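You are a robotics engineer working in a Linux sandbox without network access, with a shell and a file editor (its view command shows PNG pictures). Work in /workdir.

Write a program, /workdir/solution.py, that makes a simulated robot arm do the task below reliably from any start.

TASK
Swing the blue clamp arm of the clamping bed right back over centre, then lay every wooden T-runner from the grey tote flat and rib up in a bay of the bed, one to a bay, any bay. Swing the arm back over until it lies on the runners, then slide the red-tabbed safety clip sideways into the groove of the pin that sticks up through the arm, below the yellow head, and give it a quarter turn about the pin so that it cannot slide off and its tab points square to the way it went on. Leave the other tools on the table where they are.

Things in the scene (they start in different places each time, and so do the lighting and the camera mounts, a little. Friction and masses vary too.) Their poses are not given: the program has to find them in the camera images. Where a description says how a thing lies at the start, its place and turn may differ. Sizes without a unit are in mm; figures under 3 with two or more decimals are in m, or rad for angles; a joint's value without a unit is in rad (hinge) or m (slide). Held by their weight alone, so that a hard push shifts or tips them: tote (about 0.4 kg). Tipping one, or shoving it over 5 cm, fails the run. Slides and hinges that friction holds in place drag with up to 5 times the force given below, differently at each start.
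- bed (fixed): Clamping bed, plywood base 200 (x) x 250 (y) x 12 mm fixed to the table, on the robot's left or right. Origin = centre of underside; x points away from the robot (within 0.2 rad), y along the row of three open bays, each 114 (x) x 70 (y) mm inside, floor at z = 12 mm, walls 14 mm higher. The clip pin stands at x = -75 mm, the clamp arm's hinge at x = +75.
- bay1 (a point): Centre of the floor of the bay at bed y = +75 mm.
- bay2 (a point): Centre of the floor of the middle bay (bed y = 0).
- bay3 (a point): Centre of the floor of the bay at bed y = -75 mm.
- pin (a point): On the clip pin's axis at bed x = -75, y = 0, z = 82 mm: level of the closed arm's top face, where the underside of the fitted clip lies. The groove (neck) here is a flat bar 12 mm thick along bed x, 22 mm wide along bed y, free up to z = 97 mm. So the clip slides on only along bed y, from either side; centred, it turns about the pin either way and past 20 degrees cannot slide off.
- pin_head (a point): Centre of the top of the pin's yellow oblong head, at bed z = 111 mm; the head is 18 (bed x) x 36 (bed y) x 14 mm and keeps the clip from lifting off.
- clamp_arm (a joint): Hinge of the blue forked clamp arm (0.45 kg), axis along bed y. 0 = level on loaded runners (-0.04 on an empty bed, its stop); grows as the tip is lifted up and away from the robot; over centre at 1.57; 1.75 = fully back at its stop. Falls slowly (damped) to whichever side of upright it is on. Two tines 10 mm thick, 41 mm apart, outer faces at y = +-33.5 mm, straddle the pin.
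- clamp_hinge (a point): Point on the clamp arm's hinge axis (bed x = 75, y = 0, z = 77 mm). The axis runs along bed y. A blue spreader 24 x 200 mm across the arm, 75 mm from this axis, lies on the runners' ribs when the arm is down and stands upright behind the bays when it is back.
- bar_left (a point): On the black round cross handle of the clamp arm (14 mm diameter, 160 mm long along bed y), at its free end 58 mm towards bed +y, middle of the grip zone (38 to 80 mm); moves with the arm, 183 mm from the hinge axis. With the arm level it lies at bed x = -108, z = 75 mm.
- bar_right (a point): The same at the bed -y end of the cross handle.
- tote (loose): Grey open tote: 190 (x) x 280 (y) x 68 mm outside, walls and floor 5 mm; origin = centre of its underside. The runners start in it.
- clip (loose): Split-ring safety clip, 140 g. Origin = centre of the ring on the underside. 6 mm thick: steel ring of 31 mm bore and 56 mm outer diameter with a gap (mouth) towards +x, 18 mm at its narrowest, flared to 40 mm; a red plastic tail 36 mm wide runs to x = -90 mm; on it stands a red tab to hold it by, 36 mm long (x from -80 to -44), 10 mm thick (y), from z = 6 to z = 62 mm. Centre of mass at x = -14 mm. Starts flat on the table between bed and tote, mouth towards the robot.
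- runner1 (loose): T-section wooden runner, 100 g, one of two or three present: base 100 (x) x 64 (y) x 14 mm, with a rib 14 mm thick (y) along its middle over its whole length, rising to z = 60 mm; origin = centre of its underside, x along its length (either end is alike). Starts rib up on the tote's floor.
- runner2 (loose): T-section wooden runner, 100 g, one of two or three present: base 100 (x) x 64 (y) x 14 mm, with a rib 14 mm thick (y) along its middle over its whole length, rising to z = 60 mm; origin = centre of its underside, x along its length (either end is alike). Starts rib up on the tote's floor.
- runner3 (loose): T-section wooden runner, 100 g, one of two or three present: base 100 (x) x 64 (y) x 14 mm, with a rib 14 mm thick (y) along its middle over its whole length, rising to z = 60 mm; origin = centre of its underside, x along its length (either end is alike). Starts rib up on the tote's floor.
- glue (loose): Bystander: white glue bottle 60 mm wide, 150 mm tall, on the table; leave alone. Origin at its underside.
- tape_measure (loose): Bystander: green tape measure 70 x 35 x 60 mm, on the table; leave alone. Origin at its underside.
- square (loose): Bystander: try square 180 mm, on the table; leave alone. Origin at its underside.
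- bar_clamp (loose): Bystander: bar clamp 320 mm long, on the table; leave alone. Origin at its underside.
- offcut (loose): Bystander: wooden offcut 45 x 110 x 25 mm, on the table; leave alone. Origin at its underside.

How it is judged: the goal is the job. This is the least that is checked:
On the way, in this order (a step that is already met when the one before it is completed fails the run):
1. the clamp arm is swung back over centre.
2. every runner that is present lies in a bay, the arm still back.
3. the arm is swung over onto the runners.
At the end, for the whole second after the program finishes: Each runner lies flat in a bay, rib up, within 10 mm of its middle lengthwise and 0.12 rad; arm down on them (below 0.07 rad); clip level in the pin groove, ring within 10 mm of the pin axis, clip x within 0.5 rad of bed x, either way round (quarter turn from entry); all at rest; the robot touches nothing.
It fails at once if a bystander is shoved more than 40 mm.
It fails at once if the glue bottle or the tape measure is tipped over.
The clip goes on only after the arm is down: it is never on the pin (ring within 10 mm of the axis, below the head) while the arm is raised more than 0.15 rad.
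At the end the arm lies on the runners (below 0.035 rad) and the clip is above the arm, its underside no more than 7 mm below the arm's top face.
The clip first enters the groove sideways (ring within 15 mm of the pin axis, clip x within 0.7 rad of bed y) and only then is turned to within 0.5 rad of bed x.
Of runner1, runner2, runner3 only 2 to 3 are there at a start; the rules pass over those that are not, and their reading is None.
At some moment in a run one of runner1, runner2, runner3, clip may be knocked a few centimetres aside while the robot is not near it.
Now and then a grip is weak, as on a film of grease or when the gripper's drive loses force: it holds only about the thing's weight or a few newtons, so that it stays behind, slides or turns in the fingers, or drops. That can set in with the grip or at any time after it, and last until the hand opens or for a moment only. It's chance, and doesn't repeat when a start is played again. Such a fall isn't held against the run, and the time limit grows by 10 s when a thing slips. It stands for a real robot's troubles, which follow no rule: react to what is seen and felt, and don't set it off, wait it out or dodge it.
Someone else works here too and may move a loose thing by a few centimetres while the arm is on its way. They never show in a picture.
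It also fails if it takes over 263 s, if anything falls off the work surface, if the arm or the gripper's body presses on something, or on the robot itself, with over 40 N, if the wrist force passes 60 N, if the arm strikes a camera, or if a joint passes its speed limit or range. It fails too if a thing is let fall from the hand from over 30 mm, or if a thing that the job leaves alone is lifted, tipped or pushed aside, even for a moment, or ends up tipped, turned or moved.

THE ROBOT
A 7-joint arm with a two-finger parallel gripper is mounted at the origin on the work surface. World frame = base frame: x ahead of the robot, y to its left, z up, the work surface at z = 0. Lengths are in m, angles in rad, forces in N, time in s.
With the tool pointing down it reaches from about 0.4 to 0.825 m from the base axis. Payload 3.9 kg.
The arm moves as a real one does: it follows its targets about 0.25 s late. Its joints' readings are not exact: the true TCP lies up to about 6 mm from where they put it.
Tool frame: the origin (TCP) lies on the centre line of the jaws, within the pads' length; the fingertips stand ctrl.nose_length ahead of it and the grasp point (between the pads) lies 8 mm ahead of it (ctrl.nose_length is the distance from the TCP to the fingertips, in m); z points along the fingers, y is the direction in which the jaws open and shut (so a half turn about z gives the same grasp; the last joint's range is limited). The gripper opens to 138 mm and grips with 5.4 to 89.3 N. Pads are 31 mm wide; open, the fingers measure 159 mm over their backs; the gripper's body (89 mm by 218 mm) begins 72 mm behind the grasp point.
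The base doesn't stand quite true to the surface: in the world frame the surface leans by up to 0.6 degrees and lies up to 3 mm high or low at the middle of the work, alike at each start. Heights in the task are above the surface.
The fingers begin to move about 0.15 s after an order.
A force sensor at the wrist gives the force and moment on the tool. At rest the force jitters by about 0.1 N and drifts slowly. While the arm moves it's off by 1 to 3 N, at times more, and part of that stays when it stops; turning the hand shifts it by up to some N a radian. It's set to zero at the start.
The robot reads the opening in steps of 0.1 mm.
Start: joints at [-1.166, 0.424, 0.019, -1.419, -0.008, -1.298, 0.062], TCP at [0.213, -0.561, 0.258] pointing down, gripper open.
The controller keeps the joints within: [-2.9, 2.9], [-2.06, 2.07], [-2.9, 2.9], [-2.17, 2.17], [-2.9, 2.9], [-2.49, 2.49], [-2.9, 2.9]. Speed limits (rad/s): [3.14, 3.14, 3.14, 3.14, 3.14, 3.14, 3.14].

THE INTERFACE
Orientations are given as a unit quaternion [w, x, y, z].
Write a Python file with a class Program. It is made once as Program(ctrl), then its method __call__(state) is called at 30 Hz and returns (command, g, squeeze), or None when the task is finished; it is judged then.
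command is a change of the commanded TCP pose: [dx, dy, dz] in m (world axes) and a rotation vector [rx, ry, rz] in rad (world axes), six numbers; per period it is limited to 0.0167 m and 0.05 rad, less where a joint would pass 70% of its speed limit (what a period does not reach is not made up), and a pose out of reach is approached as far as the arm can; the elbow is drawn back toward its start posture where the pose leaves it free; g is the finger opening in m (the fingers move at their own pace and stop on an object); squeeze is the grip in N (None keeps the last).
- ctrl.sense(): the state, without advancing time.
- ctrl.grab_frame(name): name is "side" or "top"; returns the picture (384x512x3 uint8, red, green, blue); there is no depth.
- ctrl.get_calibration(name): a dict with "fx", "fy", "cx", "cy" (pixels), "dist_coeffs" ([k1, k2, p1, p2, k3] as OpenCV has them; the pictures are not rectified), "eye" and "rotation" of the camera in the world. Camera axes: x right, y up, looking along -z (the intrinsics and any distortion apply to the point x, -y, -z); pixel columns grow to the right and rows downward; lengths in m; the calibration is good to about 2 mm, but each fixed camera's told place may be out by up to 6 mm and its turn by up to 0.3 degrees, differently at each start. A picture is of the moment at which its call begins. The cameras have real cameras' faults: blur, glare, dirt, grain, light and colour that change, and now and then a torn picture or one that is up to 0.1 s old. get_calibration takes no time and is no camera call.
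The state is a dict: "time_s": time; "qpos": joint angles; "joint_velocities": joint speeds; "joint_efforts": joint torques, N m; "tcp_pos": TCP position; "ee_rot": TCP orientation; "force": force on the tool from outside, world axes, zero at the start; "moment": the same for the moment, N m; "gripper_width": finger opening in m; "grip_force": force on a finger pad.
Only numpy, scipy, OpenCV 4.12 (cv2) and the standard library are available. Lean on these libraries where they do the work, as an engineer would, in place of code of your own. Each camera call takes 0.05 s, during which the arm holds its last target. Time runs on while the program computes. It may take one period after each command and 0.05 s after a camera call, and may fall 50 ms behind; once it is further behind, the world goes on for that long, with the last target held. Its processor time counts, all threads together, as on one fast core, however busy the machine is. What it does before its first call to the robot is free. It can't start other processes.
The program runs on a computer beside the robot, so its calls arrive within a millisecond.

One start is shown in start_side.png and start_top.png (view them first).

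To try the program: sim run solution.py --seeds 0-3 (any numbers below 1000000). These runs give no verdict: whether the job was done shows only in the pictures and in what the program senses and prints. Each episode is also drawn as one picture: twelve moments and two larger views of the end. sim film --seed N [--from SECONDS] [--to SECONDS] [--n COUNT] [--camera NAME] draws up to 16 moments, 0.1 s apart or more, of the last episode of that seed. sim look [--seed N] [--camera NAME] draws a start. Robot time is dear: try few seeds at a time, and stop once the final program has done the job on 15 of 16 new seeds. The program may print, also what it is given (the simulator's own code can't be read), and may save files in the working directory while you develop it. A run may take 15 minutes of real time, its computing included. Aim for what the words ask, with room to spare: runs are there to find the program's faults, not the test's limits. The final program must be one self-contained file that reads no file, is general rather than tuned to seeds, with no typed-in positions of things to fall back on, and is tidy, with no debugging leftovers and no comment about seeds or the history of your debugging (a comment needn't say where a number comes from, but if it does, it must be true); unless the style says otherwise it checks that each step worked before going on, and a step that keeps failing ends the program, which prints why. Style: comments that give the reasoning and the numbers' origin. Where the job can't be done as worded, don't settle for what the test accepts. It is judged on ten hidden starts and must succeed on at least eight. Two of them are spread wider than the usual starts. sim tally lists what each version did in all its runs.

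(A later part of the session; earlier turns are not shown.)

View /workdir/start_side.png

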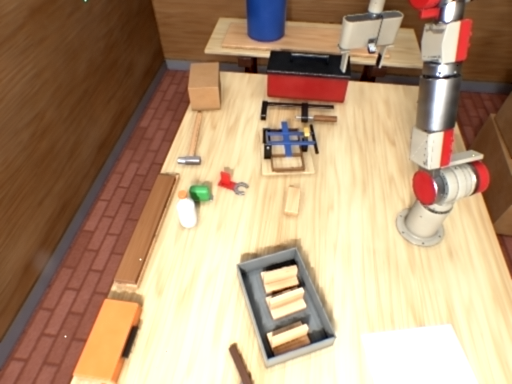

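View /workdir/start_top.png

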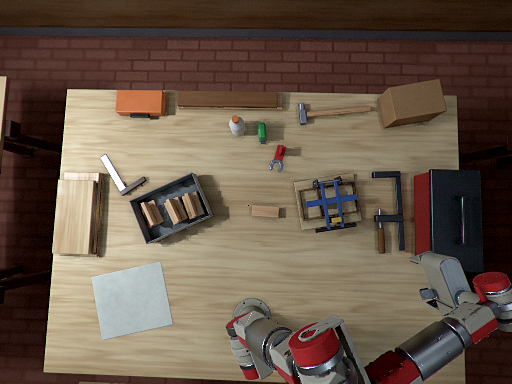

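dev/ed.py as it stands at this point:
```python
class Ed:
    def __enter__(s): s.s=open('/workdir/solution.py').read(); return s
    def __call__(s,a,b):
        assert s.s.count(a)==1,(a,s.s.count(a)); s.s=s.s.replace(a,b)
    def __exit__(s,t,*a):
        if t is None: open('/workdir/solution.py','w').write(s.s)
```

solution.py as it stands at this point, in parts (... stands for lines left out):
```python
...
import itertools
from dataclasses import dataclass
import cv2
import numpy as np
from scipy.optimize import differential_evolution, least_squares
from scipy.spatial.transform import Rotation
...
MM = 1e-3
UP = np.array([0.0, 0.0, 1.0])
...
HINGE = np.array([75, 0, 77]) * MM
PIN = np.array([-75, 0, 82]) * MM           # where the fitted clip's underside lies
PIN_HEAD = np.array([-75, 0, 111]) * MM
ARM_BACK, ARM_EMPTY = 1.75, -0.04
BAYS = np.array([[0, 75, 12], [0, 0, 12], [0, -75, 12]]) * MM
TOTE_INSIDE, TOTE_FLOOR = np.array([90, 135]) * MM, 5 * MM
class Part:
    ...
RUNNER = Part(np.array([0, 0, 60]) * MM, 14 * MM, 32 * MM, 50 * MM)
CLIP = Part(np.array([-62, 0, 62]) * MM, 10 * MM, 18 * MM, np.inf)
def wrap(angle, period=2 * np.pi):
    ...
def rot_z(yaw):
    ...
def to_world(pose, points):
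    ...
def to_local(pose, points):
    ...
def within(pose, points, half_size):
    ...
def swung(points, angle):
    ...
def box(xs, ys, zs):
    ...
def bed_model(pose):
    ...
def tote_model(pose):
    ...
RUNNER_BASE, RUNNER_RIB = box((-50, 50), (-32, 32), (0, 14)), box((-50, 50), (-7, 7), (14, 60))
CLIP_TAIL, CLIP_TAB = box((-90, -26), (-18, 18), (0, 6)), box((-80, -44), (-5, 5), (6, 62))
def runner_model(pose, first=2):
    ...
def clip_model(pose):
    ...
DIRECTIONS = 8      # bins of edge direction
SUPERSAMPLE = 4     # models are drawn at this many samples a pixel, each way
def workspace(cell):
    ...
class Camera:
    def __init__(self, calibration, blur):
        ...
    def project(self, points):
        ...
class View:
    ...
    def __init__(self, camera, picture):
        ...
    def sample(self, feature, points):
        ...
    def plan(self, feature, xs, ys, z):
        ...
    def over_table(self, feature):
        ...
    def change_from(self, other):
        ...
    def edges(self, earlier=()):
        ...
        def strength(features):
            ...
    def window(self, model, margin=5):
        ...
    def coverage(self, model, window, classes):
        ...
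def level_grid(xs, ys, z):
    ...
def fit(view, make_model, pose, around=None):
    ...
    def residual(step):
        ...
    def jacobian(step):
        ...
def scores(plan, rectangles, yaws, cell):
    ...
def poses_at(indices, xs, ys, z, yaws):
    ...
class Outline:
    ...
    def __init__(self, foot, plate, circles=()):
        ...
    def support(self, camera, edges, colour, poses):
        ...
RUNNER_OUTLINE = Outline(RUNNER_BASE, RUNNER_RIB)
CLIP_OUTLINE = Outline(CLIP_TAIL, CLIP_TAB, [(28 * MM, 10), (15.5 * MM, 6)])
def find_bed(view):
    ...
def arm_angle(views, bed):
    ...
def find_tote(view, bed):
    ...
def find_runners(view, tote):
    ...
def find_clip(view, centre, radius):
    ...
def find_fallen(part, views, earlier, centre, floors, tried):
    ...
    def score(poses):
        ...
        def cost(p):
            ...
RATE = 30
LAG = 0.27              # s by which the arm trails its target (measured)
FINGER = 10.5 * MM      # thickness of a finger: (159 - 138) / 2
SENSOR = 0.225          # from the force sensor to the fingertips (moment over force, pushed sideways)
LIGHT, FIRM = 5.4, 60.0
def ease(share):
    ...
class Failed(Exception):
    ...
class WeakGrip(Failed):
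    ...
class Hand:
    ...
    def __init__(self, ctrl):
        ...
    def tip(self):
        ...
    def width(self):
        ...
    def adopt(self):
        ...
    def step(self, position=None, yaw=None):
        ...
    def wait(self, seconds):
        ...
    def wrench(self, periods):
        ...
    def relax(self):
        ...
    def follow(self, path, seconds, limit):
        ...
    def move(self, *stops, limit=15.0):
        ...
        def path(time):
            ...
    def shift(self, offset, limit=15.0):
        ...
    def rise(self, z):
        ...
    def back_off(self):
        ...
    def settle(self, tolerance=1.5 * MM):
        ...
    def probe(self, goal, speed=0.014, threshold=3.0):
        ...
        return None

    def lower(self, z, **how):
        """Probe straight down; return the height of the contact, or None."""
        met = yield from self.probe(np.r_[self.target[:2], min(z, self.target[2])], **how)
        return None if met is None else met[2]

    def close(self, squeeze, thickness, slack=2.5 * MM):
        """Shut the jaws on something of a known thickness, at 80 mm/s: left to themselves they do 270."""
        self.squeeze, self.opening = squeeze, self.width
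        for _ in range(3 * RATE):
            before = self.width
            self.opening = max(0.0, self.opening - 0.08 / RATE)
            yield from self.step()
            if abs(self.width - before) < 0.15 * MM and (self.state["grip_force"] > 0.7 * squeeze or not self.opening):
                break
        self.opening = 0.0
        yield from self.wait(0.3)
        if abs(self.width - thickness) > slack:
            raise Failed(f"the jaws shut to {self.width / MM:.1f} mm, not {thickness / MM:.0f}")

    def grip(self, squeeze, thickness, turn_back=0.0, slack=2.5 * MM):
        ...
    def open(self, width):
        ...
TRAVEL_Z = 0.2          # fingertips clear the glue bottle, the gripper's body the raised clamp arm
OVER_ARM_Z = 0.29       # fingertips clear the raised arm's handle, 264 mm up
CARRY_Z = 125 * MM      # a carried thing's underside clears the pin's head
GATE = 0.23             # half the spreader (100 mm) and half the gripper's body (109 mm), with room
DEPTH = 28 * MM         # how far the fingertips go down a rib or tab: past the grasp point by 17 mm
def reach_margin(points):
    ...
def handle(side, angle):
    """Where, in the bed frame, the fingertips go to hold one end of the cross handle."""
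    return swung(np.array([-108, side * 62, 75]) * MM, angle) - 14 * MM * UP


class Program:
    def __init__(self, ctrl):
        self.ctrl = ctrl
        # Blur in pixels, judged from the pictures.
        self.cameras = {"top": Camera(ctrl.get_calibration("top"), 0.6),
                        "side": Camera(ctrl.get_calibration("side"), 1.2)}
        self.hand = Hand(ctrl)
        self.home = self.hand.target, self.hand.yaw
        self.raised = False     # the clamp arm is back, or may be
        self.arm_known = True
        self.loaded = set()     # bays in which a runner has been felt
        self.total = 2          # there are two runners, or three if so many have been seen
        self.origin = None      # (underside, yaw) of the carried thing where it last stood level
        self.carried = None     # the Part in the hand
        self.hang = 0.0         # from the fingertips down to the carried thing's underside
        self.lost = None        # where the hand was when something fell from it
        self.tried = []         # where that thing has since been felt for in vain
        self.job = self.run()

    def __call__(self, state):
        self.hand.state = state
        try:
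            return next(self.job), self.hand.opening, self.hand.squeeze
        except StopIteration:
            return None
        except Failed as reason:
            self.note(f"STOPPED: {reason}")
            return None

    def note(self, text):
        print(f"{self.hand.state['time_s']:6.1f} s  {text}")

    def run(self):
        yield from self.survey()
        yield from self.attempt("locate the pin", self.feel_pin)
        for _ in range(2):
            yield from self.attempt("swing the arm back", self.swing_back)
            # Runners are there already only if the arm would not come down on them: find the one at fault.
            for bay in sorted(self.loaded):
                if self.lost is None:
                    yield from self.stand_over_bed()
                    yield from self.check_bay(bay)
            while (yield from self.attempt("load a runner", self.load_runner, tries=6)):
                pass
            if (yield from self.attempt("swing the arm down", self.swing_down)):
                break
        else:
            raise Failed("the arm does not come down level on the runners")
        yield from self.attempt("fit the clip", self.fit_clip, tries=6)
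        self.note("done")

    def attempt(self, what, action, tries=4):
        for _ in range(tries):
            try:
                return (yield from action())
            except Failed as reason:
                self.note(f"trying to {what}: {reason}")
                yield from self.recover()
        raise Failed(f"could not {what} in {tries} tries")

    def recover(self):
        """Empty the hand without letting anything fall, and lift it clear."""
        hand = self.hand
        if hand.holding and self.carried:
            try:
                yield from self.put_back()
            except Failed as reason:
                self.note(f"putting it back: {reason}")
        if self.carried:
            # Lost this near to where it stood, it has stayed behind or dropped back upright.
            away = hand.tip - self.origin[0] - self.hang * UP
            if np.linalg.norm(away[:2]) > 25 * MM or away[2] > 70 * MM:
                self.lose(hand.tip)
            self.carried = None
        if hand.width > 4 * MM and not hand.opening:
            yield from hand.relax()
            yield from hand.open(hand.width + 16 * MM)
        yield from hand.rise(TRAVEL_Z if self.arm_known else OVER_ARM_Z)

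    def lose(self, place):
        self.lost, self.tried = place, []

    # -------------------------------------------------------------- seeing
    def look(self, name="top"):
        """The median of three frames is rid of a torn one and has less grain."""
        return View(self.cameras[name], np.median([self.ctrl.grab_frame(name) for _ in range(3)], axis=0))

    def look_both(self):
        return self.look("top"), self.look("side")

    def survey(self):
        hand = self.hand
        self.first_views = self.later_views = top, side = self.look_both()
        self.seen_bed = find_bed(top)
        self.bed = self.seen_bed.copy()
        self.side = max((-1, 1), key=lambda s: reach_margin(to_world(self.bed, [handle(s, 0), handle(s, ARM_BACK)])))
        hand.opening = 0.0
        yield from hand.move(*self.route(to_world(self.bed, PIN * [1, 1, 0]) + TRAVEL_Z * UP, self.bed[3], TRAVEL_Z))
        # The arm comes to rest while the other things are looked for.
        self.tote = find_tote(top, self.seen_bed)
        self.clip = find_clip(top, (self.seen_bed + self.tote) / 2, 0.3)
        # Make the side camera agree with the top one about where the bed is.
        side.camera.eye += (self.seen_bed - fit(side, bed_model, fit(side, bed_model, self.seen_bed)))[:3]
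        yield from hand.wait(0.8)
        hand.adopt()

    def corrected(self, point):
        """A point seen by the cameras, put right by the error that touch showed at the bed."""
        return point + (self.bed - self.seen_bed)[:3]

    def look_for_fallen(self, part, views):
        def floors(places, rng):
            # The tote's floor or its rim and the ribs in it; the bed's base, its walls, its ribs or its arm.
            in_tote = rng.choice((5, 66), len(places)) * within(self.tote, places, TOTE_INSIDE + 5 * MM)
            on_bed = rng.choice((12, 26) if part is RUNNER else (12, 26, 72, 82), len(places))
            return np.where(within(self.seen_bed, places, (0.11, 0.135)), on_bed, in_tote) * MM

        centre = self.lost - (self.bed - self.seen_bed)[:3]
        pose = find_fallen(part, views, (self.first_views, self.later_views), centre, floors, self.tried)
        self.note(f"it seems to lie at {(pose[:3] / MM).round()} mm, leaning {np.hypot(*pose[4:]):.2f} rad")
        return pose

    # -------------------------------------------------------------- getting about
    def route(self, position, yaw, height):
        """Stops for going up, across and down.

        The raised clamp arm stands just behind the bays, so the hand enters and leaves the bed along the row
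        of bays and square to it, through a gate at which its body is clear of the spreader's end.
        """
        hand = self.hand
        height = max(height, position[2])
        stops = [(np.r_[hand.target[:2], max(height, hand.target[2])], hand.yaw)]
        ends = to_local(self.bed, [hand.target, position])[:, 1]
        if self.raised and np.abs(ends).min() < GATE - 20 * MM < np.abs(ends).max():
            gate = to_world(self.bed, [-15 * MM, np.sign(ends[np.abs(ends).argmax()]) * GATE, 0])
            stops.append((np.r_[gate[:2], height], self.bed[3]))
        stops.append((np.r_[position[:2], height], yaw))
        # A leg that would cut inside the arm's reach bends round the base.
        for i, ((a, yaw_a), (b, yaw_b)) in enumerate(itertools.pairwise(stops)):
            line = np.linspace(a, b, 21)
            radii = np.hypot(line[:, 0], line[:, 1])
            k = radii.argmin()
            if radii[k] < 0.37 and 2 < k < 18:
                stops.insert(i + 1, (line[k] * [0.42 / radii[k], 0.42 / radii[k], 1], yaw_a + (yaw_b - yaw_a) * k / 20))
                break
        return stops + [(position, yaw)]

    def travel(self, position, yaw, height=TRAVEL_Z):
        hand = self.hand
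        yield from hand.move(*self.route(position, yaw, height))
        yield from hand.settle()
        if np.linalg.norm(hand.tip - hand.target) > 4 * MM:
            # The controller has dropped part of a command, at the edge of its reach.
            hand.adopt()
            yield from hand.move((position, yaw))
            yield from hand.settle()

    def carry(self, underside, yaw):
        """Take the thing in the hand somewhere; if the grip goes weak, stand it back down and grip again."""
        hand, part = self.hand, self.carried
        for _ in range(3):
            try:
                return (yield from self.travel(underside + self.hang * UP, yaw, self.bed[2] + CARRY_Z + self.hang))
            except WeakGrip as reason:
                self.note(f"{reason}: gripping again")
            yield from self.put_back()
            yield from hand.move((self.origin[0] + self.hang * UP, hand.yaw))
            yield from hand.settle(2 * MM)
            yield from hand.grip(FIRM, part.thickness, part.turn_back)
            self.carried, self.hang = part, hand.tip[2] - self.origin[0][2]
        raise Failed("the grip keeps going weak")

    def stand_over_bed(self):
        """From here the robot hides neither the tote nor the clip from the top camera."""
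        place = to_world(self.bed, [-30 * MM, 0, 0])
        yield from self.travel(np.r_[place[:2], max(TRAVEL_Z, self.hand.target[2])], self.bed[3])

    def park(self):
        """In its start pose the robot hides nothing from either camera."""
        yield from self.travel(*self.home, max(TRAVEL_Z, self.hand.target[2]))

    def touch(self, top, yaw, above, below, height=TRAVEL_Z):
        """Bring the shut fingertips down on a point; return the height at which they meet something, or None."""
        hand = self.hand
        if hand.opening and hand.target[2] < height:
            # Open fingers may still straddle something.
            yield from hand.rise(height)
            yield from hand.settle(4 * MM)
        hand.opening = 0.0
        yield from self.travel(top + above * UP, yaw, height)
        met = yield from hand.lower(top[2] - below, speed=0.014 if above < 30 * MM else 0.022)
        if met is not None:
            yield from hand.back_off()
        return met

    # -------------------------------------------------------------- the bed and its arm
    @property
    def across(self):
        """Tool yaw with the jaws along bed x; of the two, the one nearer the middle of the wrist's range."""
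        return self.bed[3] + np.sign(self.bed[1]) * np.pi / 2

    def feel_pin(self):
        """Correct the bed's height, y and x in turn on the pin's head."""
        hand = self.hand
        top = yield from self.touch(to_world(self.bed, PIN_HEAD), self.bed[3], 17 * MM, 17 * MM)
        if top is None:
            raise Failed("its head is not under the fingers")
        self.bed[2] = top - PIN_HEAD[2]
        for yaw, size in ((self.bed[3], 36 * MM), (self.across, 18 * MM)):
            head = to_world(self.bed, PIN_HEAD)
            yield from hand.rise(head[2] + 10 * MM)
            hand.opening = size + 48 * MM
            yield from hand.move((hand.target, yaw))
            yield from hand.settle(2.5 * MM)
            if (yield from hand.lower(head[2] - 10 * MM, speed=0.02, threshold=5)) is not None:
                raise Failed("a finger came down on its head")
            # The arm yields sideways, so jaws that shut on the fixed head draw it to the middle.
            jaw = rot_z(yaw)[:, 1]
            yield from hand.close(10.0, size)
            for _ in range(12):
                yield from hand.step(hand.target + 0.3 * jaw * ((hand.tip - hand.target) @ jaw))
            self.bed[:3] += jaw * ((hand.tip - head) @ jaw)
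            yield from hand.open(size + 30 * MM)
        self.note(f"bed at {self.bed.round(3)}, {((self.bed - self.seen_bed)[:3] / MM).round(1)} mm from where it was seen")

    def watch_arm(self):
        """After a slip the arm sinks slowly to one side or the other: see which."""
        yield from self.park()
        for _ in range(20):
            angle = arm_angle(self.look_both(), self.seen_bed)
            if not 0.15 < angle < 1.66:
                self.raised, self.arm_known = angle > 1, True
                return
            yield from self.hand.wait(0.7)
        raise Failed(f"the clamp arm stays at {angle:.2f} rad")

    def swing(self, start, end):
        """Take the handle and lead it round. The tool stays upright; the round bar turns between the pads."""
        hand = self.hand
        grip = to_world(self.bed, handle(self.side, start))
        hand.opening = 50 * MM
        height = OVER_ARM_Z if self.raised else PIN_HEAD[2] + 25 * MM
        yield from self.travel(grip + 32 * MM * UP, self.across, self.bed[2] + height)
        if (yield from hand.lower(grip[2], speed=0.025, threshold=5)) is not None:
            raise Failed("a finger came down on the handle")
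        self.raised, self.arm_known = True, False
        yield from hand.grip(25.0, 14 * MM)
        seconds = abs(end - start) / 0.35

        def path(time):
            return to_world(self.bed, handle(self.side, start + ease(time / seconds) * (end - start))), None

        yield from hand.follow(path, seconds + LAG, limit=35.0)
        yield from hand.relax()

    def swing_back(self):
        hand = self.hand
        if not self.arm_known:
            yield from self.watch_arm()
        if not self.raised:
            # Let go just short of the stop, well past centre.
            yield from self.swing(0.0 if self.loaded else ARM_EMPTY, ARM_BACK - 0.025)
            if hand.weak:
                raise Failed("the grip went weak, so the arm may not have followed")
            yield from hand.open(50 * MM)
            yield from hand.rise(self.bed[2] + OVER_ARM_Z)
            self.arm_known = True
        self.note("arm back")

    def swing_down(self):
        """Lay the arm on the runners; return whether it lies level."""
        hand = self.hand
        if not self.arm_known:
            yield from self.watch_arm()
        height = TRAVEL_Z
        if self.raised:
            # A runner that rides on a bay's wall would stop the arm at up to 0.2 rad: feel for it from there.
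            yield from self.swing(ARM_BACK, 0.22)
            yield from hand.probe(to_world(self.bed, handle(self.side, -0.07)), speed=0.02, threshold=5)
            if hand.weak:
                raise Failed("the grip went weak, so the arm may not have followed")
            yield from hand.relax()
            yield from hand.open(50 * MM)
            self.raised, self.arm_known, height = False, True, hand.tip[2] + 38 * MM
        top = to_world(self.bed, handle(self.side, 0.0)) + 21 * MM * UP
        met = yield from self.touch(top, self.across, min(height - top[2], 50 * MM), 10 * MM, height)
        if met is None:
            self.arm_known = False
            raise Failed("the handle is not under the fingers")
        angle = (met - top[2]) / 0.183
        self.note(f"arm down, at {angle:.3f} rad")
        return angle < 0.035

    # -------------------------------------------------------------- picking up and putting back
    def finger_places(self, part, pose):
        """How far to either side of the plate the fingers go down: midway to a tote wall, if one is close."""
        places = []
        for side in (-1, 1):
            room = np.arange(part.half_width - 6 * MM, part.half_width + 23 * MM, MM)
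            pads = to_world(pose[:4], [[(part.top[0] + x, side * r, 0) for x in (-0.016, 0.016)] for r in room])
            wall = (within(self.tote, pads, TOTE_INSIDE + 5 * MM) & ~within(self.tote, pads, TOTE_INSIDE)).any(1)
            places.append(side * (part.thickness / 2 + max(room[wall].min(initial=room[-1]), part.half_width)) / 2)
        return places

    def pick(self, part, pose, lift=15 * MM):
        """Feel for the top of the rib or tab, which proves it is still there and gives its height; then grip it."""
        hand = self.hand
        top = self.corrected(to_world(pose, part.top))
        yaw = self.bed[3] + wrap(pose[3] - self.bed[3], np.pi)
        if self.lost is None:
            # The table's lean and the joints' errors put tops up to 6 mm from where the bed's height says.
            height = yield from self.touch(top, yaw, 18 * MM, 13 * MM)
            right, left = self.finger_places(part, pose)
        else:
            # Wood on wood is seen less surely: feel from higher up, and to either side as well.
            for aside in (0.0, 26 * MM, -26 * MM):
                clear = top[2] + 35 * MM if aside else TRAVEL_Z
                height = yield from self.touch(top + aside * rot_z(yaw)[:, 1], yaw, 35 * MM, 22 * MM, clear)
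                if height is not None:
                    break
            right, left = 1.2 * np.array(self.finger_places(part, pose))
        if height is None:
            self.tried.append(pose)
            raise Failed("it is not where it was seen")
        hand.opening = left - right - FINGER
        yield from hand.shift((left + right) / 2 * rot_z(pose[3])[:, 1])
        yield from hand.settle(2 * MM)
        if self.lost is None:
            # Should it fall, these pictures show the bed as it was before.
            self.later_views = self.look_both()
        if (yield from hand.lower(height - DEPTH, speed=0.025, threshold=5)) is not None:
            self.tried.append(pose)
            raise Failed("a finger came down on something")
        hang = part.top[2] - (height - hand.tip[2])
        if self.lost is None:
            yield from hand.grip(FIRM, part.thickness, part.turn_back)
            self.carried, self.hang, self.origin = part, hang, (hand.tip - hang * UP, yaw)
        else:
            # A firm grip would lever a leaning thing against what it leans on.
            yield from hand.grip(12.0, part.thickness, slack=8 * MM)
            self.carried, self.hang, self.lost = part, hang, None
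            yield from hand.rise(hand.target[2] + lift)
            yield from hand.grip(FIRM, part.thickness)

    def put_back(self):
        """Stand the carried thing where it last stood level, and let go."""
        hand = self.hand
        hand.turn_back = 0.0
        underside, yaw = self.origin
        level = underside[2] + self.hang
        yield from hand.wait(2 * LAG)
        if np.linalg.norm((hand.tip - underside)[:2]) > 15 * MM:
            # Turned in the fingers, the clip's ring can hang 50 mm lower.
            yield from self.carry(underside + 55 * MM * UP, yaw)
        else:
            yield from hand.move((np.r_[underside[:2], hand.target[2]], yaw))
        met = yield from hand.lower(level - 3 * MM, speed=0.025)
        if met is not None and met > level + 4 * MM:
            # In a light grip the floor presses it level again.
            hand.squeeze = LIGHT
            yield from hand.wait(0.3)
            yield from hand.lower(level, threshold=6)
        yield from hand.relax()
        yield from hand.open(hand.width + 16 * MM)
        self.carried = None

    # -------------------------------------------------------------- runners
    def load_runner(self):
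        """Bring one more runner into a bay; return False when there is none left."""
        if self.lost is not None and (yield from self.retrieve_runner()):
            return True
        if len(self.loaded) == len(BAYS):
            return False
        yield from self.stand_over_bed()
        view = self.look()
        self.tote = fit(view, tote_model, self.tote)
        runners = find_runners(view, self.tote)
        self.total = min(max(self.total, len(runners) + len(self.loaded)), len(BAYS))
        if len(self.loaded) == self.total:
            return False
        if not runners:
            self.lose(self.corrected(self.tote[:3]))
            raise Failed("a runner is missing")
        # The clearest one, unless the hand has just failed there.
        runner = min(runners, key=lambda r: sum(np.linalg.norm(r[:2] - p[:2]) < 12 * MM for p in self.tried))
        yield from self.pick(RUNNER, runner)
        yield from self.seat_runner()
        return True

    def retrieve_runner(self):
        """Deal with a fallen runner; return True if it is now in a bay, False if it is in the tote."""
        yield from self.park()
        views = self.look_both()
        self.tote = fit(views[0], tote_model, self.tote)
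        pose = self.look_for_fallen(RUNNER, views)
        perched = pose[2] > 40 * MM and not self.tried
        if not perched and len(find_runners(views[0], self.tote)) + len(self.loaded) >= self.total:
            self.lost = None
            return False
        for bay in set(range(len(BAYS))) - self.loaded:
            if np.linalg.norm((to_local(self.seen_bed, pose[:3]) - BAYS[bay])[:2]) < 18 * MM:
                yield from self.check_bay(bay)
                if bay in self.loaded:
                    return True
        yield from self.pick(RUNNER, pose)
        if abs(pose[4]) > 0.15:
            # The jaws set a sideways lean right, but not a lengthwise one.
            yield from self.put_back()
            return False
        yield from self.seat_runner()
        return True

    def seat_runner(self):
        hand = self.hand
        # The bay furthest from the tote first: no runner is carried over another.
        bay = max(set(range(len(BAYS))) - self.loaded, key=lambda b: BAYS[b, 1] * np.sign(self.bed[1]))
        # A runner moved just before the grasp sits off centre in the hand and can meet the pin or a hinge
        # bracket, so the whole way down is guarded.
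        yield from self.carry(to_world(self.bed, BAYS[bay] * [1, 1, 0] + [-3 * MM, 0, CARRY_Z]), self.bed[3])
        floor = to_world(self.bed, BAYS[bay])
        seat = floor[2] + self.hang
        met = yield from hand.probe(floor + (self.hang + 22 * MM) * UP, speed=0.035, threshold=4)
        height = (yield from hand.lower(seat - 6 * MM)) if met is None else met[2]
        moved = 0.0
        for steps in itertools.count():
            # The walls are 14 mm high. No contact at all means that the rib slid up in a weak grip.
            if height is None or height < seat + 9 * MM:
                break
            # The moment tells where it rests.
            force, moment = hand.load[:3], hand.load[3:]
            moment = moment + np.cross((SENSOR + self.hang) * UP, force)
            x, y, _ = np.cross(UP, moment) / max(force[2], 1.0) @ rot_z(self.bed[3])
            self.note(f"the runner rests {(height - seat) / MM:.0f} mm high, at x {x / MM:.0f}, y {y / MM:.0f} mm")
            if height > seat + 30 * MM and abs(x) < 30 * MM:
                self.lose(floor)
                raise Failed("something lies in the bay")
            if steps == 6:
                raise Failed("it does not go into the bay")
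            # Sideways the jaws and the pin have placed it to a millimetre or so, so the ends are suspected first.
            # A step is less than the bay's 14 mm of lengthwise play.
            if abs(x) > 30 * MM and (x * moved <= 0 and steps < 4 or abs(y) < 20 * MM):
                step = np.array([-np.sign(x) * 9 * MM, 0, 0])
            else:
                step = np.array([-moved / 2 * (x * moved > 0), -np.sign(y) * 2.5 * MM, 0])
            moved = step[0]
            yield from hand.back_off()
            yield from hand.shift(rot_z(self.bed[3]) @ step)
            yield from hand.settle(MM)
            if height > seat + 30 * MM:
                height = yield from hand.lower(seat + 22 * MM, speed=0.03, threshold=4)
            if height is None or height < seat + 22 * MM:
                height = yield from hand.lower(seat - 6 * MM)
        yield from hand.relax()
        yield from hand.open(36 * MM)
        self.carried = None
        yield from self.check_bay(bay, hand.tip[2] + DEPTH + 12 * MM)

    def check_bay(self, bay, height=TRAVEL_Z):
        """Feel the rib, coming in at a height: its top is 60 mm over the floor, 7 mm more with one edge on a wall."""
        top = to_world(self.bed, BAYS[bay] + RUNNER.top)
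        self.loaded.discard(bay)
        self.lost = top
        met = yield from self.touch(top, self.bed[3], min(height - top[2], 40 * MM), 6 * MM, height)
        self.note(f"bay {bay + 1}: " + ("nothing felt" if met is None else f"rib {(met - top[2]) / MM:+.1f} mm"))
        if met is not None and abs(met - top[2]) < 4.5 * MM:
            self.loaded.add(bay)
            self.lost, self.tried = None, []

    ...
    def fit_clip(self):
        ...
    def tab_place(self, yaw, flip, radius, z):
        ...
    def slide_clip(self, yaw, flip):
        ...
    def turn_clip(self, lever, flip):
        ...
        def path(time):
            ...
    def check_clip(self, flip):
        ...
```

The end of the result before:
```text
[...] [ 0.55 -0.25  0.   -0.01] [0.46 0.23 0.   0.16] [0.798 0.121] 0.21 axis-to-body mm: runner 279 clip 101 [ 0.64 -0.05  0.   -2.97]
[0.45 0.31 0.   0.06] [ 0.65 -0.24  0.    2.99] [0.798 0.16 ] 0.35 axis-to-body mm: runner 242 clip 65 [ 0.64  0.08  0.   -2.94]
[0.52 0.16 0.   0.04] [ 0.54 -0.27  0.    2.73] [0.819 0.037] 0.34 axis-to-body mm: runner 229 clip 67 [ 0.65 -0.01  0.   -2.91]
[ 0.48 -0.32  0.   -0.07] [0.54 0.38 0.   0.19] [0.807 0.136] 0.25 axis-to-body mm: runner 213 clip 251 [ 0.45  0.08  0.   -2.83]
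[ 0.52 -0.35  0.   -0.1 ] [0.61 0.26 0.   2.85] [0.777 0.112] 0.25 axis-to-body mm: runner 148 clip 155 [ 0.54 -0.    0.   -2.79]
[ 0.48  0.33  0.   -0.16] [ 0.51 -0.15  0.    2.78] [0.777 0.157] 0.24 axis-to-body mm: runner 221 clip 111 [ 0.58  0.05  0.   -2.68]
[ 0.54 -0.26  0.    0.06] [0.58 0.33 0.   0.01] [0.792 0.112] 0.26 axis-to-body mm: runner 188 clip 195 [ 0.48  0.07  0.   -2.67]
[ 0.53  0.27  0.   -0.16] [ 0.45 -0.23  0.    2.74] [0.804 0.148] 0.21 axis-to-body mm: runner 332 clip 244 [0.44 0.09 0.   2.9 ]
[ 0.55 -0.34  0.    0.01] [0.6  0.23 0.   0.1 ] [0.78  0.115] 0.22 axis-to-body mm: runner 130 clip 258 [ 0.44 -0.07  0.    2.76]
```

```bash
cd /workdir/dev; python3 - <<'E'
from ed import Ed
with Ed() as rep:
    a=rep.s.index("    def seat_runner("); b=rep.s.index("    def check_bay(")
    rep.s=rep.s[:a]+'''    def seat_runner(self):
        hand = self.hand
        # The bay furthest from the tote first: no runner is carried over another.
        bay = max(self.free_bays, key=lambda b: BAYS[b, 1] * np.sign(self.bed[1]))
        floor = to_world(self.bed, BAYS[bay])
        yield from self.carry(np.r_[floor[:2], self.bed[2] + CARRY_Z], self.bed[3])
        seat, last_step = floor[2] + self.hang, 0.0
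        for tries in itertools.count(1):
            # A runner that was moved just before the grasp sits off centre in the hand and can meet the pin or
            # a hinge bracket, so the whole way down is guarded.
            height = None
            if hand.target[2] > seat + 30 * MM:
                height = yield from hand.lower(seat + 22 * MM, speed=0.035, threshold=4)
            if height is None:
                height = yield from hand.lower(seat - 6 * MM)
            # The walls are 14 mm high. No contact at all means that the rib slid up in a weak grip.
            if height is None or height < seat + 9 * MM:
                break
            x, y, _ = hand.contact_point(self.hang) @ rot_z(self.bed[3])
            self.note(f"the runner rests {(height - seat) / MM:.0f} mm high, at x {x / MM:.0f}, y {y / MM:.0f} mm")
            at_end = abs(x) > 30 * MM
            if height > seat + 30 * MM and not at_end:
                self.lose(floor)
                raise Failed("something lies in the bay")
            if tries == 7:
                raise Failed("it does not go into the bay")
            # Step away from the contact, by less than the bay's play. Sideways the jaws and the pin have placed
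            # the runner well, so the ends are suspected first, until steps that way overshoot or do not help.
            overshot = x * last_step > 0
            if at_end and not overshot and tries <= 4:
                step = np.array([-np.sign(x) * 9 * MM, 0, 0])
            else:
                step = np.array([-last_step / 2 * overshot, -np.sign(y) * 2.5 * MM, 0])
            last_step = step[0]
            yield from hand.back_off()
            yield from hand.shift(rot_z(self.bed[3]) @ step)
            yield from hand.settle(MM)
        yield from hand.relax()
        yield from hand.open(36 * MM)
        self.carried = None
        yield from self.check_bay(bay, hand.tip[2] + DEPTH + 12 * MM)

'''+rep.s[b:]
    rep('''    def close(self, squeeze''','''    def contact_point(self, depth):
        """Where the last contact pushed up, at a depth under the fingertips, from its force and moment."""
        force, moment = self.load[:3], self.load[3:]
        return np.cross(UP, moment + np.cross((SENSOR + depth) * UP, force)) / max(force[2], 1.0)

    def close(self, squeeze''')
    rep('''    def load_runner(self):''','''    @property
    def free_bays(self):
        return set(range(len(BAYS))) - self.loaded

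    def load_runner(self):''')
    rep("for bay in set(range(len(BAYS))) - self.loaded:","for bay in self.free_bays:")
    rep("        if len(self.loaded) == len(BAYS):\n","        if not self.free_bays:\n")
E
sed -n '/^# -* the job/,$p' ../solution.py; awk 'length>120{print FILENAME": "FNR": "length}' ../solution.py
```

```text
# ------------------------------------------------------------------ the job
TRAVEL_Z = 0.2          # fingertips clear the glue bottle, the gripper's body the raised clamp arm
OVER_ARM_Z = 0.29       # fingertips clear the raised arm's handle, 264 mm up
CARRY_Z = 125 * MM      # a carried thing's underside clears the pin's head
GATE = 0.23             # half the spreader (100 mm) and half the gripper's body (109 mm), with room
DEPTH = 28 * MM         # how far the fingertips go down a rib or tab: past the grasp point by 17 mm


def reach_margin(points):
    radii = np.hypot(*np.asarray(points)[:, :2].T)
    return min(radii.min() - 0.4, 0.825 - radii.max())


def handle(side, angle):
    """Where, in the bed frame, the fingertips go to hold one end of the cross handle."""
    return swung(np.array([-108, side * 62, 75]) * MM, angle) - 14 * MM * UP


class Program:
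    def __init__(self, ctrl):
        self.ctrl = ctrl
        # Blur in pixels, judged from the pictures.
        self.cameras = {"top": Camera(ctrl.get_calibration("top"), 0.6),
                        "side": Camera(ctrl.get_calibration("side"), 1.2)}
        self.hand = Hand(ctrl)
        self.home = self.hand.target, self.hand.yaw
        self.raised = False     # the clamp arm is back, or may be
        self.arm_known = True
        self.loaded = set()     # bays in which a runner has been felt
        self.total = 2          # there are two runners, or three if so many have been seen
        self.origin = None      # (underside, yaw) of the carried thing where it last stood level
        self.carried = None     # the Part in the hand
        self.hang = 0.0         # from the fingertips down to the carried thing's underside
        self.lost = None        # where the hand was when something fell from it
        self.tried = []         # where that thing has since been felt for in vain
        self.job = self.run()

    def __call__(self, state):
        self.hand.state = state
        try:
            return next(self.job), self.hand.opening, self.hand.squeeze
        except StopIteration:
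            return None
        except Failed as reason:
            self.note(f"STOPPED: {reason}")
            return None

    def note(self, text):
        print(f"{self.hand.state['time_s']:6.1f} s  {text}")

    def run(self):
        yield from self.survey()
        yield from self.attempt("locate the pin", self.feel_pin)
        for _ in range(2):
            yield from self.attempt("swing the arm back", self.swing_back)
            # Runners are there already only if the arm would not come down on them: find the one at fault.
            for bay in sorted(self.loaded):
                if self.lost is None:
                    yield from self.stand_over_bed()
                    yield from self.check_bay(bay)
            while (yield from self.attempt("load a runner", self.load_runner, tries=6)):
                pass
            if (yield from self.attempt("swing the arm down", self.swing_down)):
                break
        else:
            raise Failed("the arm does not come down level on the runners")
        yield from self.attempt("fit the clip", self.fit_clip, tries=6)
        self.note("done")

    def attempt(self, what, action, tries=4):
        for _ in range(tries):
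            try:
                return (yield from action())
            except Failed as reason:
                self.note(f"trying to {what}: {reason}")
                yield from self.recover()
        raise Failed(f"could not {what} in {tries} tries")

    def recover(self):
        """Empty the hand without letting anything fall, and lift it clear."""
        hand = self.hand
        if hand.holding and self.carried:
            try:
                yield from self.put_back()
            except Failed as reason:
                self.note(f"putting it back: {reason}")
        if self.carried:
            # Lost this near to where it stood, it has stayed behind or dropped back upright.
            away = hand.tip - self.origin[0] - self.hang * UP
            if np.linalg.norm(away[:2]) > 25 * MM or away[2] > 70 * MM:
                self.lose(hand.tip)
            self.carried = None
        if hand.width > 4 * MM and not hand.opening:
            yield from hand.relax()
            yield from hand.open(hand.width + 16 * MM)
        yield from hand.rise(TRAVEL_Z if self.arm_known else OVER_ARM_Z)

    def lose(self, place):
        self.lost, self.tried = place, []

    # -------------------------------------------------------------- seeing
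    def look(self, name="top"):
        """The median of three frames is rid of a torn one and has less grain."""
        return View(self.cameras[name], np.median([self.ctrl.grab_frame(name) for _ in range(3)], axis=0))

    def look_both(self):
        return self.look("top"), self.look("side")

    def survey(self):
        hand = self.hand
        self.first_views = self.later_views = top, side = self.look_both()
        self.seen_bed = find_bed(top)
        self.bed = self.seen_bed.copy()
        self.side = max((-1, 1), key=lambda s: reach_margin(to_world(self.bed, [handle(s, 0), handle(s, ARM_BACK)])))
        hand.opening = 0.0
        yield from hand.move(*self.route(to_world(self.bed, PIN * [1, 1, 0]) + TRAVEL_Z * UP, self.bed[3], TRAVEL_Z))
        # The arm comes to rest while the other things are looked for.
        self.tote = find_tote(top, self.seen_bed)
        self.clip = find_clip(top, (self.seen_bed + self.tote) / 2, 0.3)
        # Make the side camera agree with the top one about where the bed is.
        side.camera.eye += (self.seen_bed - fit(side, bed_model, fit(side, bed_model, self.seen_bed)))[:3]
        yield from hand.wait(0.8)
        hand.adopt()

    def corrected(self, point):
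        """A point seen by the cameras, put right by the error that touch showed at the bed."""
        return point + (self.bed - self.seen_bed)[:3]

    def look_for_fallen(self, part, views):
        def floors(places, rng):
            # The tote's floor or its rim and the ribs in it; the bed's base, its walls, its ribs or its arm.
            in_tote = rng.choice((5, 66), len(places)) * within(self.tote, places, TOTE_INSIDE + 5 * MM)
            on_bed = rng.choice((12, 26) if part is RUNNER else (12, 26, 72, 82), len(places))
            return np.where(within(self.seen_bed, places, (0.11, 0.135)), on_bed, in_tote) * MM

        centre = self.lost - (self.bed - self.seen_bed)[:3]
        pose = find_fallen(part, views, (self.first_views, self.later_views), centre, floors, self.tried)
        self.note(f"it seems to lie at {(pose[:3] / MM).round()} mm, leaning {np.hypot(*pose[4:]):.2f} rad")
        return pose

    # -------------------------------------------------------------- getting about
    def route(self, position, yaw, height):
        """Stops for going up, across and down.

        The raised clamp arm stands just behind the bays, so the hand enters and leaves the bed along the row
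        of bays and square to it, through a gate at which its body is clear of the spreader's end.
        """
        hand = self.hand
        height = max(height, position[2])
        stops = [(np.r_[hand.target[:2], max(height, hand.target[2])], hand.yaw)]
        ends = to_local(self.bed, [hand.target, position])[:, 1]
        if self.raised and np.abs(ends).min() < GATE - 20 * MM < np.abs(ends).max():
            gate = to_world(self.bed, [-15 * MM, np.sign(ends[np.abs(ends).argmax()]) * GATE, 0])
            stops.append((np.r_[gate[:2], height], self.bed[3]))
        stops.append((np.r_[position[:2], height], yaw))
        # A leg that would cut inside the arm's reach bends round the base.
        for i, ((a, yaw_a), (b, yaw_b)) in enumerate(itertools.pairwise(stops)):
            line = np.linspace(a, b, 21)
            radii = np.hypot(line[:, 0], line[:, 1])
            k = radii.argmin()
            if radii[k] < 0.37 and 2 < k < 18:
                stops.insert(i + 1, (line[k] * [0.42 / radii[k], 0.42 / radii[k], 1], yaw_a + (yaw_b - yaw_a) * k / 20))
                break
        return stops + [(position, yaw)]

    def travel(self, position, yaw, height=TRAVEL_Z):
        hand = self.hand
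        yield from hand.move(*self.route(position, yaw, height))
        yield from hand.settle()
        if np.linalg.norm(hand.tip - hand.target) > 4 * MM:
            # The controller has dropped part of a command, at the edge of its reach.
            hand.adopt()
            yield from hand.move((position, yaw))
            yield from hand.settle()

    def carry(self, underside, yaw):
        """Take the thing in the hand somewhere; if the grip goes weak, stand it back down and grip again."""
        hand, part = self.hand, self.carried
        for _ in range(3):
            try:
                return (yield from self.travel(underside + self.hang * UP, yaw, self.bed[2] + CARRY_Z + self.hang))
            except WeakGrip as reason:
                self.note(f"{reason}: gripping again")
            yield from self.put_back()
            yield from hand.move((self.origin[0] + self.hang * UP, hand.yaw))
            yield from hand.settle(2 * MM)
            yield from hand.grip(FIRM, part.thickness, part.turn_back)
            self.carried, self.hang = part, hand.tip[2] - self.origin[0][2]
        raise Failed("the grip keeps going weak")

    def stand_over_bed(self):
        """From here the robot hides neither the tote nor the clip from the top camera."""
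        place = to_world(self.bed, [-30 * MM, 0, 0])
        yield from self.travel(np.r_[place[:2], max(TRAVEL_Z, self.hand.target[2])], self.bed[3])

    def park(self):
        """In its start pose the robot hides nothing from either camera."""
        yield from self.travel(*self.home, max(TRAVEL_Z, self.hand.target[2]))

    def touch(self, top, yaw, above, below, height=TRAVEL_Z):
        """Bring the shut fingertips down on a point; return the height at which they meet something, or None."""
        hand = self.hand
        if hand.opening and hand.target[2] < height:
            # Open fingers may still straddle something.
            yield from hand.rise(height)
            yield from hand.settle(4 * MM)
        hand.opening = 0.0
        yield from self.travel(top + above * UP, yaw, height)
        met = yield from hand.lower(top[2] - below, speed=0.014 if above < 30 * MM else 0.022)
        if met is not None:
            yield from hand.back_off()
        return met

    # -------------------------------------------------------------- the bed and its arm
    @property
    def across(self):
        """Tool yaw with the jaws along bed x; of the two, the one nearer the middle of the wrist's range."""
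        return self.bed[3] + np.sign(self.bed[1]) * np.pi / 2

    def feel_pin(self):
        """Correct the bed's height, y and x in turn on the pin's head."""
        hand = self.hand
        top = yield from self.touch(to_world(self.bed, PIN_HEAD), self.bed[3], 17 * MM, 17 * MM)
        if top is None:
            raise Failed("its head is not under the fingers")
        self.bed[2] = top - PIN_HEAD[2]
        for yaw, size in ((self.bed[3], 36 * MM), (self.across, 18 * MM)):
            head = to_world(self.bed, PIN_HEAD)
            yield from hand.rise(head[2] + 10 * MM)
            hand.opening = size + 48 * MM
            yield from hand.move((hand.target, yaw))
            yield from hand.settle(2.5 * MM)
            if (yield from hand.lower(head[2] - 10 * MM, speed=0.02, threshold=5)) is not None:
                raise Failed("a finger came down on its head")
            # The arm yields sideways, so jaws that shut on the fixed head draw it to the middle.
            jaw = rot_z(yaw)[:, 1]
            yield from hand.close(10.0, size)
            for _ in range(12):
                yield from hand.step(hand.target + 0.3 * jaw * ((hand.tip - hand.target) @ jaw))
            self.bed[:3] += jaw * ((hand.tip - head) @ jaw)
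            yield from hand.open(size + 30 * MM)
        self.note(f"bed at {self.bed.round(3)}, {((self.bed - self.seen_bed)[:3] / MM).round(1)} mm from where it was seen")

    def watch_arm(self):
        """After a slip the arm sinks slowly to one side or the other: see which."""
        yield from self.park()
        for _ in range(20):
            angle = arm_angle(self.look_both(), self.seen_bed)
            if not 0.15 < angle < 1.66:
                self.raised, self.arm_known = angle > 1, True
                return
            yield from self.hand.wait(0.7)
        raise Failed(f"the clamp arm stays at {angle:.2f} rad")

    def swing(self, start, end):
        """Take the handle and lead it round. The tool stays upright; the round bar turns between the pads."""
        hand = self.hand
        grip = to_world(self.bed, handle(self.side, start))
        hand.opening = 50 * MM
        height = OVER_ARM_Z if self.raised else PIN_HEAD[2] + 25 * MM
        yield from self.travel(grip + 32 * MM * UP, self.across, self.bed[2] + height)
        if (yield from hand.lower(grip[2], speed=0.025, threshold=5)) is not None:
            raise Failed("a finger came down on the handle")
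        self.raised, self.arm_known = True, False
        yield from hand.grip(25.0, 14 * MM)
        seconds = abs(end - start) / 0.35

        def path(time):
            return to_world(self.bed, handle(self.side, start + ease(time / seconds) * (end - start))), None

        yield from hand.follow(path, seconds + LAG, limit=35.0)
        yield from hand.relax()

    def swing_back(self):
        hand = self.hand
        if not self.arm_known:
            yield from self.watch_arm()
        if not self.raised:
            # Let go just short of the stop, well past centre.
            yield from self.swing(0.0 if self.loaded else ARM_EMPTY, ARM_BACK - 0.025)
            if hand.weak:
                raise Failed("the grip went weak, so the arm may not have followed")
            yield from hand.open(50 * MM)
            yield from hand.rise(self.bed[2] + OVER_ARM_Z)
            self.arm_known = True
        self.note("arm back")

    def swing_down(self):
        """Lay the arm on the runners; return whether it lies level."""
        hand = self.hand
        if not self.arm_known:
            yield from self.watch_arm()
        height = TRAVEL_Z
        if self.raised:
            # A runner that rides on a bay's wall would stop the arm at up to 0.2 rad: feel for it from there.
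            yield from self.swing(ARM_BACK, 0.22)
            yield from hand.probe(to_world(self.bed, handle(self.side, -0.07)), speed=0.02, threshold=5)
            if hand.weak:
                raise Failed("the grip went weak, so the arm may not have followed")
            yield from hand.relax()
            yield from hand.open(50 * MM)
            self.raised, self.arm_known, height = False, True, hand.tip[2] + 38 * MM
        top = to_world(self.bed, handle(self.side, 0.0)) + 21 * MM * UP
        met = yield from self.touch(top, self.across, min(height - top[2], 50 * MM), 10 * MM, height)
< truncated lines 305-306 >
...self.arm_known = False
            raise Failed("the handle is not under the fingers")
        angle = (met - top[2]) / 0.183
        self.note(f"arm down, at {angle:.3f} rad")
        return angle < 0.035

    # -------------------------------------------------------------- picking up and putting back
    def finger_places(self, part, pose):
        """How far to either side of the plate the fingers go down: midway to a tote wall, if one is close."""
        places = []
        for side in (-1, 1):
            room = np.arange(part.half_width - 6 * MM, part.half_width + 23 * MM, MM)
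            pads = to_world(pose[:4], [[(part.top[0] + x, side * r, 0) for x in (-0.016, 0.016)] for r in room])
            wall = (within(self.tote, pads, TOTE_INSIDE + 5 * MM) & ~within(self.tote, pads, TOTE_INSIDE)).any(1)
            places.append(side * (part.thickness / 2 + max(room[wall].min(initial=room[-1]), part.half_width)) / 2)
        return places

    def pick(self, part, pose, lift=15 * MM):
        """Feel for the top of the rib or tab, which proves it is still there and gives its height; then grip it."""
        hand = self.hand
        top = self.corrected(to_world(pose, part.top))
        yaw = self.bed[3] + wrap(pose[3] - self.bed[3], np.pi)
        if self.lost is None:
            # The table's lean and the joints' errors put tops up to 6 mm from where the bed's height says.
            height = yield from self.touch(top, yaw, 18 * MM, 13 * MM)
            right, left = self.finger_places(part, pose)
        else:
            # Wood on wood is seen less surely: feel from higher up, and to either side as well.
            for aside in (0.0, 26 * MM, -26 * MM):
                clear = top[2] + 35 * MM if aside else TRAVEL_Z
                height = yield from self.touch(top + aside * rot_z(yaw)[:, 1], yaw, 35 * MM, 22 * MM, clear)
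                if height is not None:
                    break
            right, left = 1.2 * np.array(self.finger_places(part, pose))
        if height is None:
            self.tried.append(pose)
            raise Failed("it is not where it was seen")
        hand.opening = left - right - FINGER
        yield from hand.shift((left + right) / 2 * rot_z(pose[3])[:, 1])
        yield from hand.settle(2 * MM)
        if self.lost is None:
            # Should it fall, these pictures show the bed as it was before.
            self.later_views = self.look_both()
        if (yield from hand.lower(height - DEPTH, speed=0.025, threshold=5)) is not None:
            self.tried.append(pose)
            raise Failed("a finger came down on something")
        hang = part.top[2] - (height - hand.tip[2])
        if self.lost is None:
            yield from hand.grip(FIRM, part.thickness, part.turn_back)
            self.carried, self.hang, self.origin = part, hang, (hand.tip - hang * UP, yaw)
        else:
            # A firm grip would lever a leaning thing against what it leans on.
            yield from hand.grip(12.0, part.thickness, slack=8 * MM)
            self.carried, self.hang, self.lost = part, hang, None
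            yield from hand.rise(hand.target[2] + lift)
            yield from hand.grip(FIRM, part.thickness)

    def put_back(self):
        """Stand the carried thing where it last stood level, and let go."""
        hand = self.hand
        hand.turn_back = 0.0
        underside, yaw = self.origin
        level = underside[2] + self.hang
        yield from hand.wait(2 * LAG)
        if np.linalg.norm((hand.tip - underside)[:2]) > 15 * MM:
            # Turned in the fingers, the clip's ring can hang 50 mm lower.
            yield from self.carry(underside + 55 * MM * UP, yaw)
        else:
            yield from hand.move((np.r_[underside[:2], hand.target[2]], yaw))
        met = yield from hand.lower(level - 3 * MM, speed=0.025)
        if met is not None and met > level + 4 * MM:
            # In a light grip the floor presses it level again.
            hand.squeeze = LIGHT
            yield from hand.wait(0.3)
            yield from hand.lower(level, threshold=6)
        yield from hand.relax()
        yield from hand.open(hand.width + 16 * MM)
        self.carried = None

    # -------------------------------------------------------------- runners
    @property
    def free_bays(self):
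        return set(range(len(BAYS))) - self.loaded

    def load_runner(self):
        """Bring one more runner into a bay; return False when there is none left."""
        if self.lost is not None and (yield from self.retrieve_runner()):
            return True
        if not self.free_bays:
            return False
        yield from self.stand_over_bed()
        view = self.look()
        self.tote = fit(view, tote_model, self.tote)
        runners = find_runners(view, self.tote)
        self.total = min(max(self.total, len(runners) + len(self.loaded)), len(BAYS))
        if len(self.loaded) == self.total:
            return False
        if not runners:
            self.lose(self.corrected(self.tote[:3]))
            raise Failed("a runner is missing")
        # The clearest one, unless the hand has just failed there.
        runner = min(runners, key=lambda r: sum(np.linalg.norm(r[:2] - p[:2]) < 12 * MM for p in self.tried))
        yield from self.pick(RUNNER, runner)
        yield from self.seat_runner()
        return True

    def retrieve_runner(self):
        """Deal with a fallen runner; return True if it is now in a bay, False if it is in the tote."""
        yield from self.park()
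        views = self.look_both()
        self.tote = fit(views[0], tote_model, self.tote)
        pose = self.look_for_fallen(RUNNER, views)
        perched = pose[2] > 40 * MM and not self.tried
        if not perched and len(find_runners(views[0], self.tote)) + len(self.loaded) >= self.total:
            self.lost = None
            return False
        for bay in self.free_bays:
            if np.linalg.norm((to_local(self.seen_bed, pose[:3]) - BAYS[bay])[:2]) < 18 * MM:
                yield from self.check_bay(bay)
                if bay in self.loaded:
                    return True
        yield from self.pick(RUNNER, pose)
        if abs(pose[4]) > 0.15:
            # The jaws set a sideways lean right, but not a lengthwise one.
            yield from self.put_back()
            return False
        yield from self.seat_runner()
        return True

    def seat_runner(self):
        hand = self.hand
        # The bay furthest from the tote first: no runner is carried over another.
        bay = max(self.free_bays, key=lambda b: BAYS[b, 1] * np.sign(self.bed[1]))
        floor = to_world(self.bed, BAYS[bay])
        yield from self.carry(np.r_[floor[:2], self.bed[2] + CARRY_Z], self.bed[3])
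        seat, last_step = floor[2] + self.hang, 0.0
        for tries in itertools.count(1):
            # A runner that was moved just before the grasp sits off centre in the hand and can meet the pin or
            # a hinge bracket, so the whole way down is guarded.
            height = None
            if hand.target[2] > seat + 30 * MM:
                height = yield from hand.lower(seat + 22 * MM, speed=0.035, threshold=4)
            if height is None:
                height = yield from hand.lower(seat - 6 * MM)
            # The walls are 14 mm high. No contact at all means that the rib slid up in a weak grip.
            if height is None or height < seat + 9 * MM:
                break
            x, y, _ = hand.contact_point(self.hang) @ rot_z(self.bed[3])
            self.note(f"the runner rests {(height - seat) / MM:.0f} mm high, at x {x / MM:.0f}, y {y / MM:.0f} mm")
            at_end = abs(x) > 30 * MM
            if height > seat + 30 * MM and not at_end:
                self.lose(floor)
                raise Failed("something lies in the bay")
            if tries == 7:
                raise Failed("it does not go into the bay")
            # Step away from the contact, by less than the bay's play. Sideways the jaws and the pin have placed
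            # the runner well, so the ends are suspected first, until steps that way overshoot or do not help.
            overshot = x * last_step > 0
            if at_end and not overshot and tries <= 4:
                step = np.array([-np.sign(x) * 9 * MM, 0, 0])
            else:
                step = np.array([-last_step / 2 * overshot, -np.sign(y) * 2.5 * MM, 0])
            last_step = step[0]
            yield from hand.back_off()
            yield from hand.shift(rot_z(self.bed[3]) @ step)
            yield from hand.settle(MM)
        yield from hand.relax()
        yield from hand.open(36 * MM)
        self.carried = None
        yield from self.check_bay(bay, hand.tip[2] + DEPTH + 12 * MM)

    def check_bay(self, bay, height=TRAVEL_Z):
        """Feel the rib, coming in at a height: its top is 60 mm over the floor, 7 mm more with one edge on a wall."""
        top = to_world(self.bed, BAYS[bay] + RUNNER.top)
        self.loaded.discard(bay)
        self.lost = top
        met = yield from self.touch(top, self.bed[3], min(height - top[2], 40 * MM), 6 * MM, height)
        self.note(f"bay {bay + 1}: " + ("nothing felt" if met is None else f"rib {(met - top[2]) / MM:+.1f} mm"))
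        if met is not None and abs(met - top[2]) < 4.5 * MM:
            self.loaded.add(bay)
            self.lost, self.tried = None, []

    # -------------------------------------------------------------- the clip
    def fit_clip(self):
        hand = self.hand
        on_pin = False
        if self.lost is not None:
            yield from self.park()
            pose = self.look_for_fallen(CLIP, self.look_both())
            on_pin = np.linalg.norm(to_local(self.seen_bed, pose[:3]) - PIN) < 18 * MM
            if on_pin:
                yield from self.pick(CLIP, pose, lift=0.0)
            elif pose[2] < 4 * MM and np.abs(pose[4:]).max() < 0.06:
                self.clip, self.lost = pose[:4], None
            else:
                # It will lean in the fingers: stand it on the table and take it afresh.
                yield from self.pick(CLIP, pose)
                yield from self.put_back()
        if not on_pin:
            yield from self.stand_over_bed()
            self.clip = pose = find_clip(self.look(), self.clip, 0.12)
            yield from self.pick(CLIP, pose)
        # The tab's bearing from the ring, less the tool's yaw: 0 or pi.
        flip = np.pi * (np.cos(pose[3] - hand.yaw) > 0)
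        if on_pin:
            lever = -CLIP.top[0]
        else:
            # Enter from the side it is brought from, unless that is too close to the robot's base.
            side = -np.sign(self.bed[1])
            if reach_margin(to_world(self.bed, [PIN + [0, side * 0.11, 0]])) < 0:
                side = -side
            lever = yield from self.slide_clip(self.bed[3] + wrap(side * np.pi / 2 - flip), flip)
        yield from self.turn_clip(lever, flip)
        yield from self.park()
        self.check_clip(flip)

    def tab_place(self, yaw, flip, radius, z):
        """The fingertips' place, at a radius from the pin, with the clip pointing at it."""
        return np.r_[to_world(self.bed, PIN)[:2] + radius * rot_z(yaw + flip)[:2, 0], z]

    def slide_clip(self, yaw, flip):
        """Slide the clip sideways onto the pin's neck; return the distance from the grip to the ring's centre."""
        hand = self.hand
        lever = -CLIP.top[0]
        # With the ring 42 mm from the pin, the tips of its mouth are over the near tine and 11 mm short of the head.
        start = lever + 42 * MM
        yield from self.carry(self.tab_place(yaw, flip, start, self.bed[2] + CARRY_Z), yaw)
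        level = self.bed[2] + PIN[2] + self.hang
        height = yield from hand.lower(level + 12 * MM, speed=0.025)
        if height is None:
            height = yield from hand.lower(level - 5 * MM, speed=0.01, threshold=2)
        if height is None or height > level + 5 * MM:
            raise Failed("it does not come down level on the arm: it sits askew in the fingers")
        hand.turn_back = 0.0
        self.note(f"clip on the tine {(height - level) / MM:+.1f} mm")
        # The 6 mm clip has 15 mm of groove: 4 mm up is about the middle.
        z = height + 4 * MM
        yield from hand.back_off()
        for radius, goal in ((start, lever - 16 * MM), (lever - 10 * MM, lever - 26 * MM)):
            yield from hand.move((self.tab_place(yaw, flip, radius, z), yaw))
            yield from hand.settle(MM)
            met = yield from hand.probe(self.tab_place(yaw, flip, goal, z), speed=0.012)
            if met is not None:
                # The 31 mm bore meets the corners of the 12 x 22 mm neck 3.3 mm past centre.
                felt = np.linalg.norm((met - to_world(self.bed, PIN))[:2]) + 3.3 * MM
                self.note(f"ring against the neck, {felt / MM:.1f} mm from the grip")
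                if felt < lever + 15 * MM:
                    return felt
                break
            # Nothing was felt, so the tab slid in a weak grip. The ring lies over both tines: grip afresh.
            yield from hand.lower(height - MM, speed=0.008, threshold=2)
            yield from hand.open(26 * MM)
            yield from hand.grip(FIRM, CLIP.thickness)
            yield from hand.back_off()
        yield from hand.move((self.tab_place(yaw, flip, start + 15 * MM, z), yaw), limit=25.0)
        raise Failed("the ring did not seat on the pin's neck")

    def turn_clip(self, lever, flip):
        """Turn the clip about the pin until the tool, and so the tab, is in line with bed x; set it down."""
        hand = self.hand
        start, z = hand.yaw, self.bed[2] + PIN[2] + self.hang + 4 * MM
        # From here on the clip stays on the pin whatever happens.
        self.carried, hand.turn_back = None, 0.0
        self.lose(to_world(self.bed, PIN))

        def path(time):
            yaw = start + ease(time / 4) * (self.bed[3] - start)
            return self.tab_place(yaw, flip, lever, z), yaw

        yield from hand.move(path(0))
        yield from hand.settle(MM)
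        yield from hand.follow(path, 4.0, limit=25.0)
        yield from hand.settle(MM)
        yield from hand.lower(z - 8 * MM, speed=0.008, threshold=2)
        yield from hand.relax()
        yield from hand.open(44 * MM)

    def check_clip(self, flip):
        """The red tail must show in the top picture where a locked clip has it."""
        view = self.look()
        locked = np.r_[to_world(self.seen_bed, PIN), self.seen_bed[3] + flip + np.pi]
        tail = to_world(locked, level_grid(np.linspace(-84, -36, 9) * MM, np.linspace(-12, 12, 5) * MM, 6 * MM))
        share = np.mean(view.sample(view.over_table(view.hue), tail) > 0.15)
        self.note(f"{share:.0%} of the locked clip's tail shows red")
        if share < 0.7:
            raise Failed("it is not seen locked on the pin")
../solution.py: 873: 124
```

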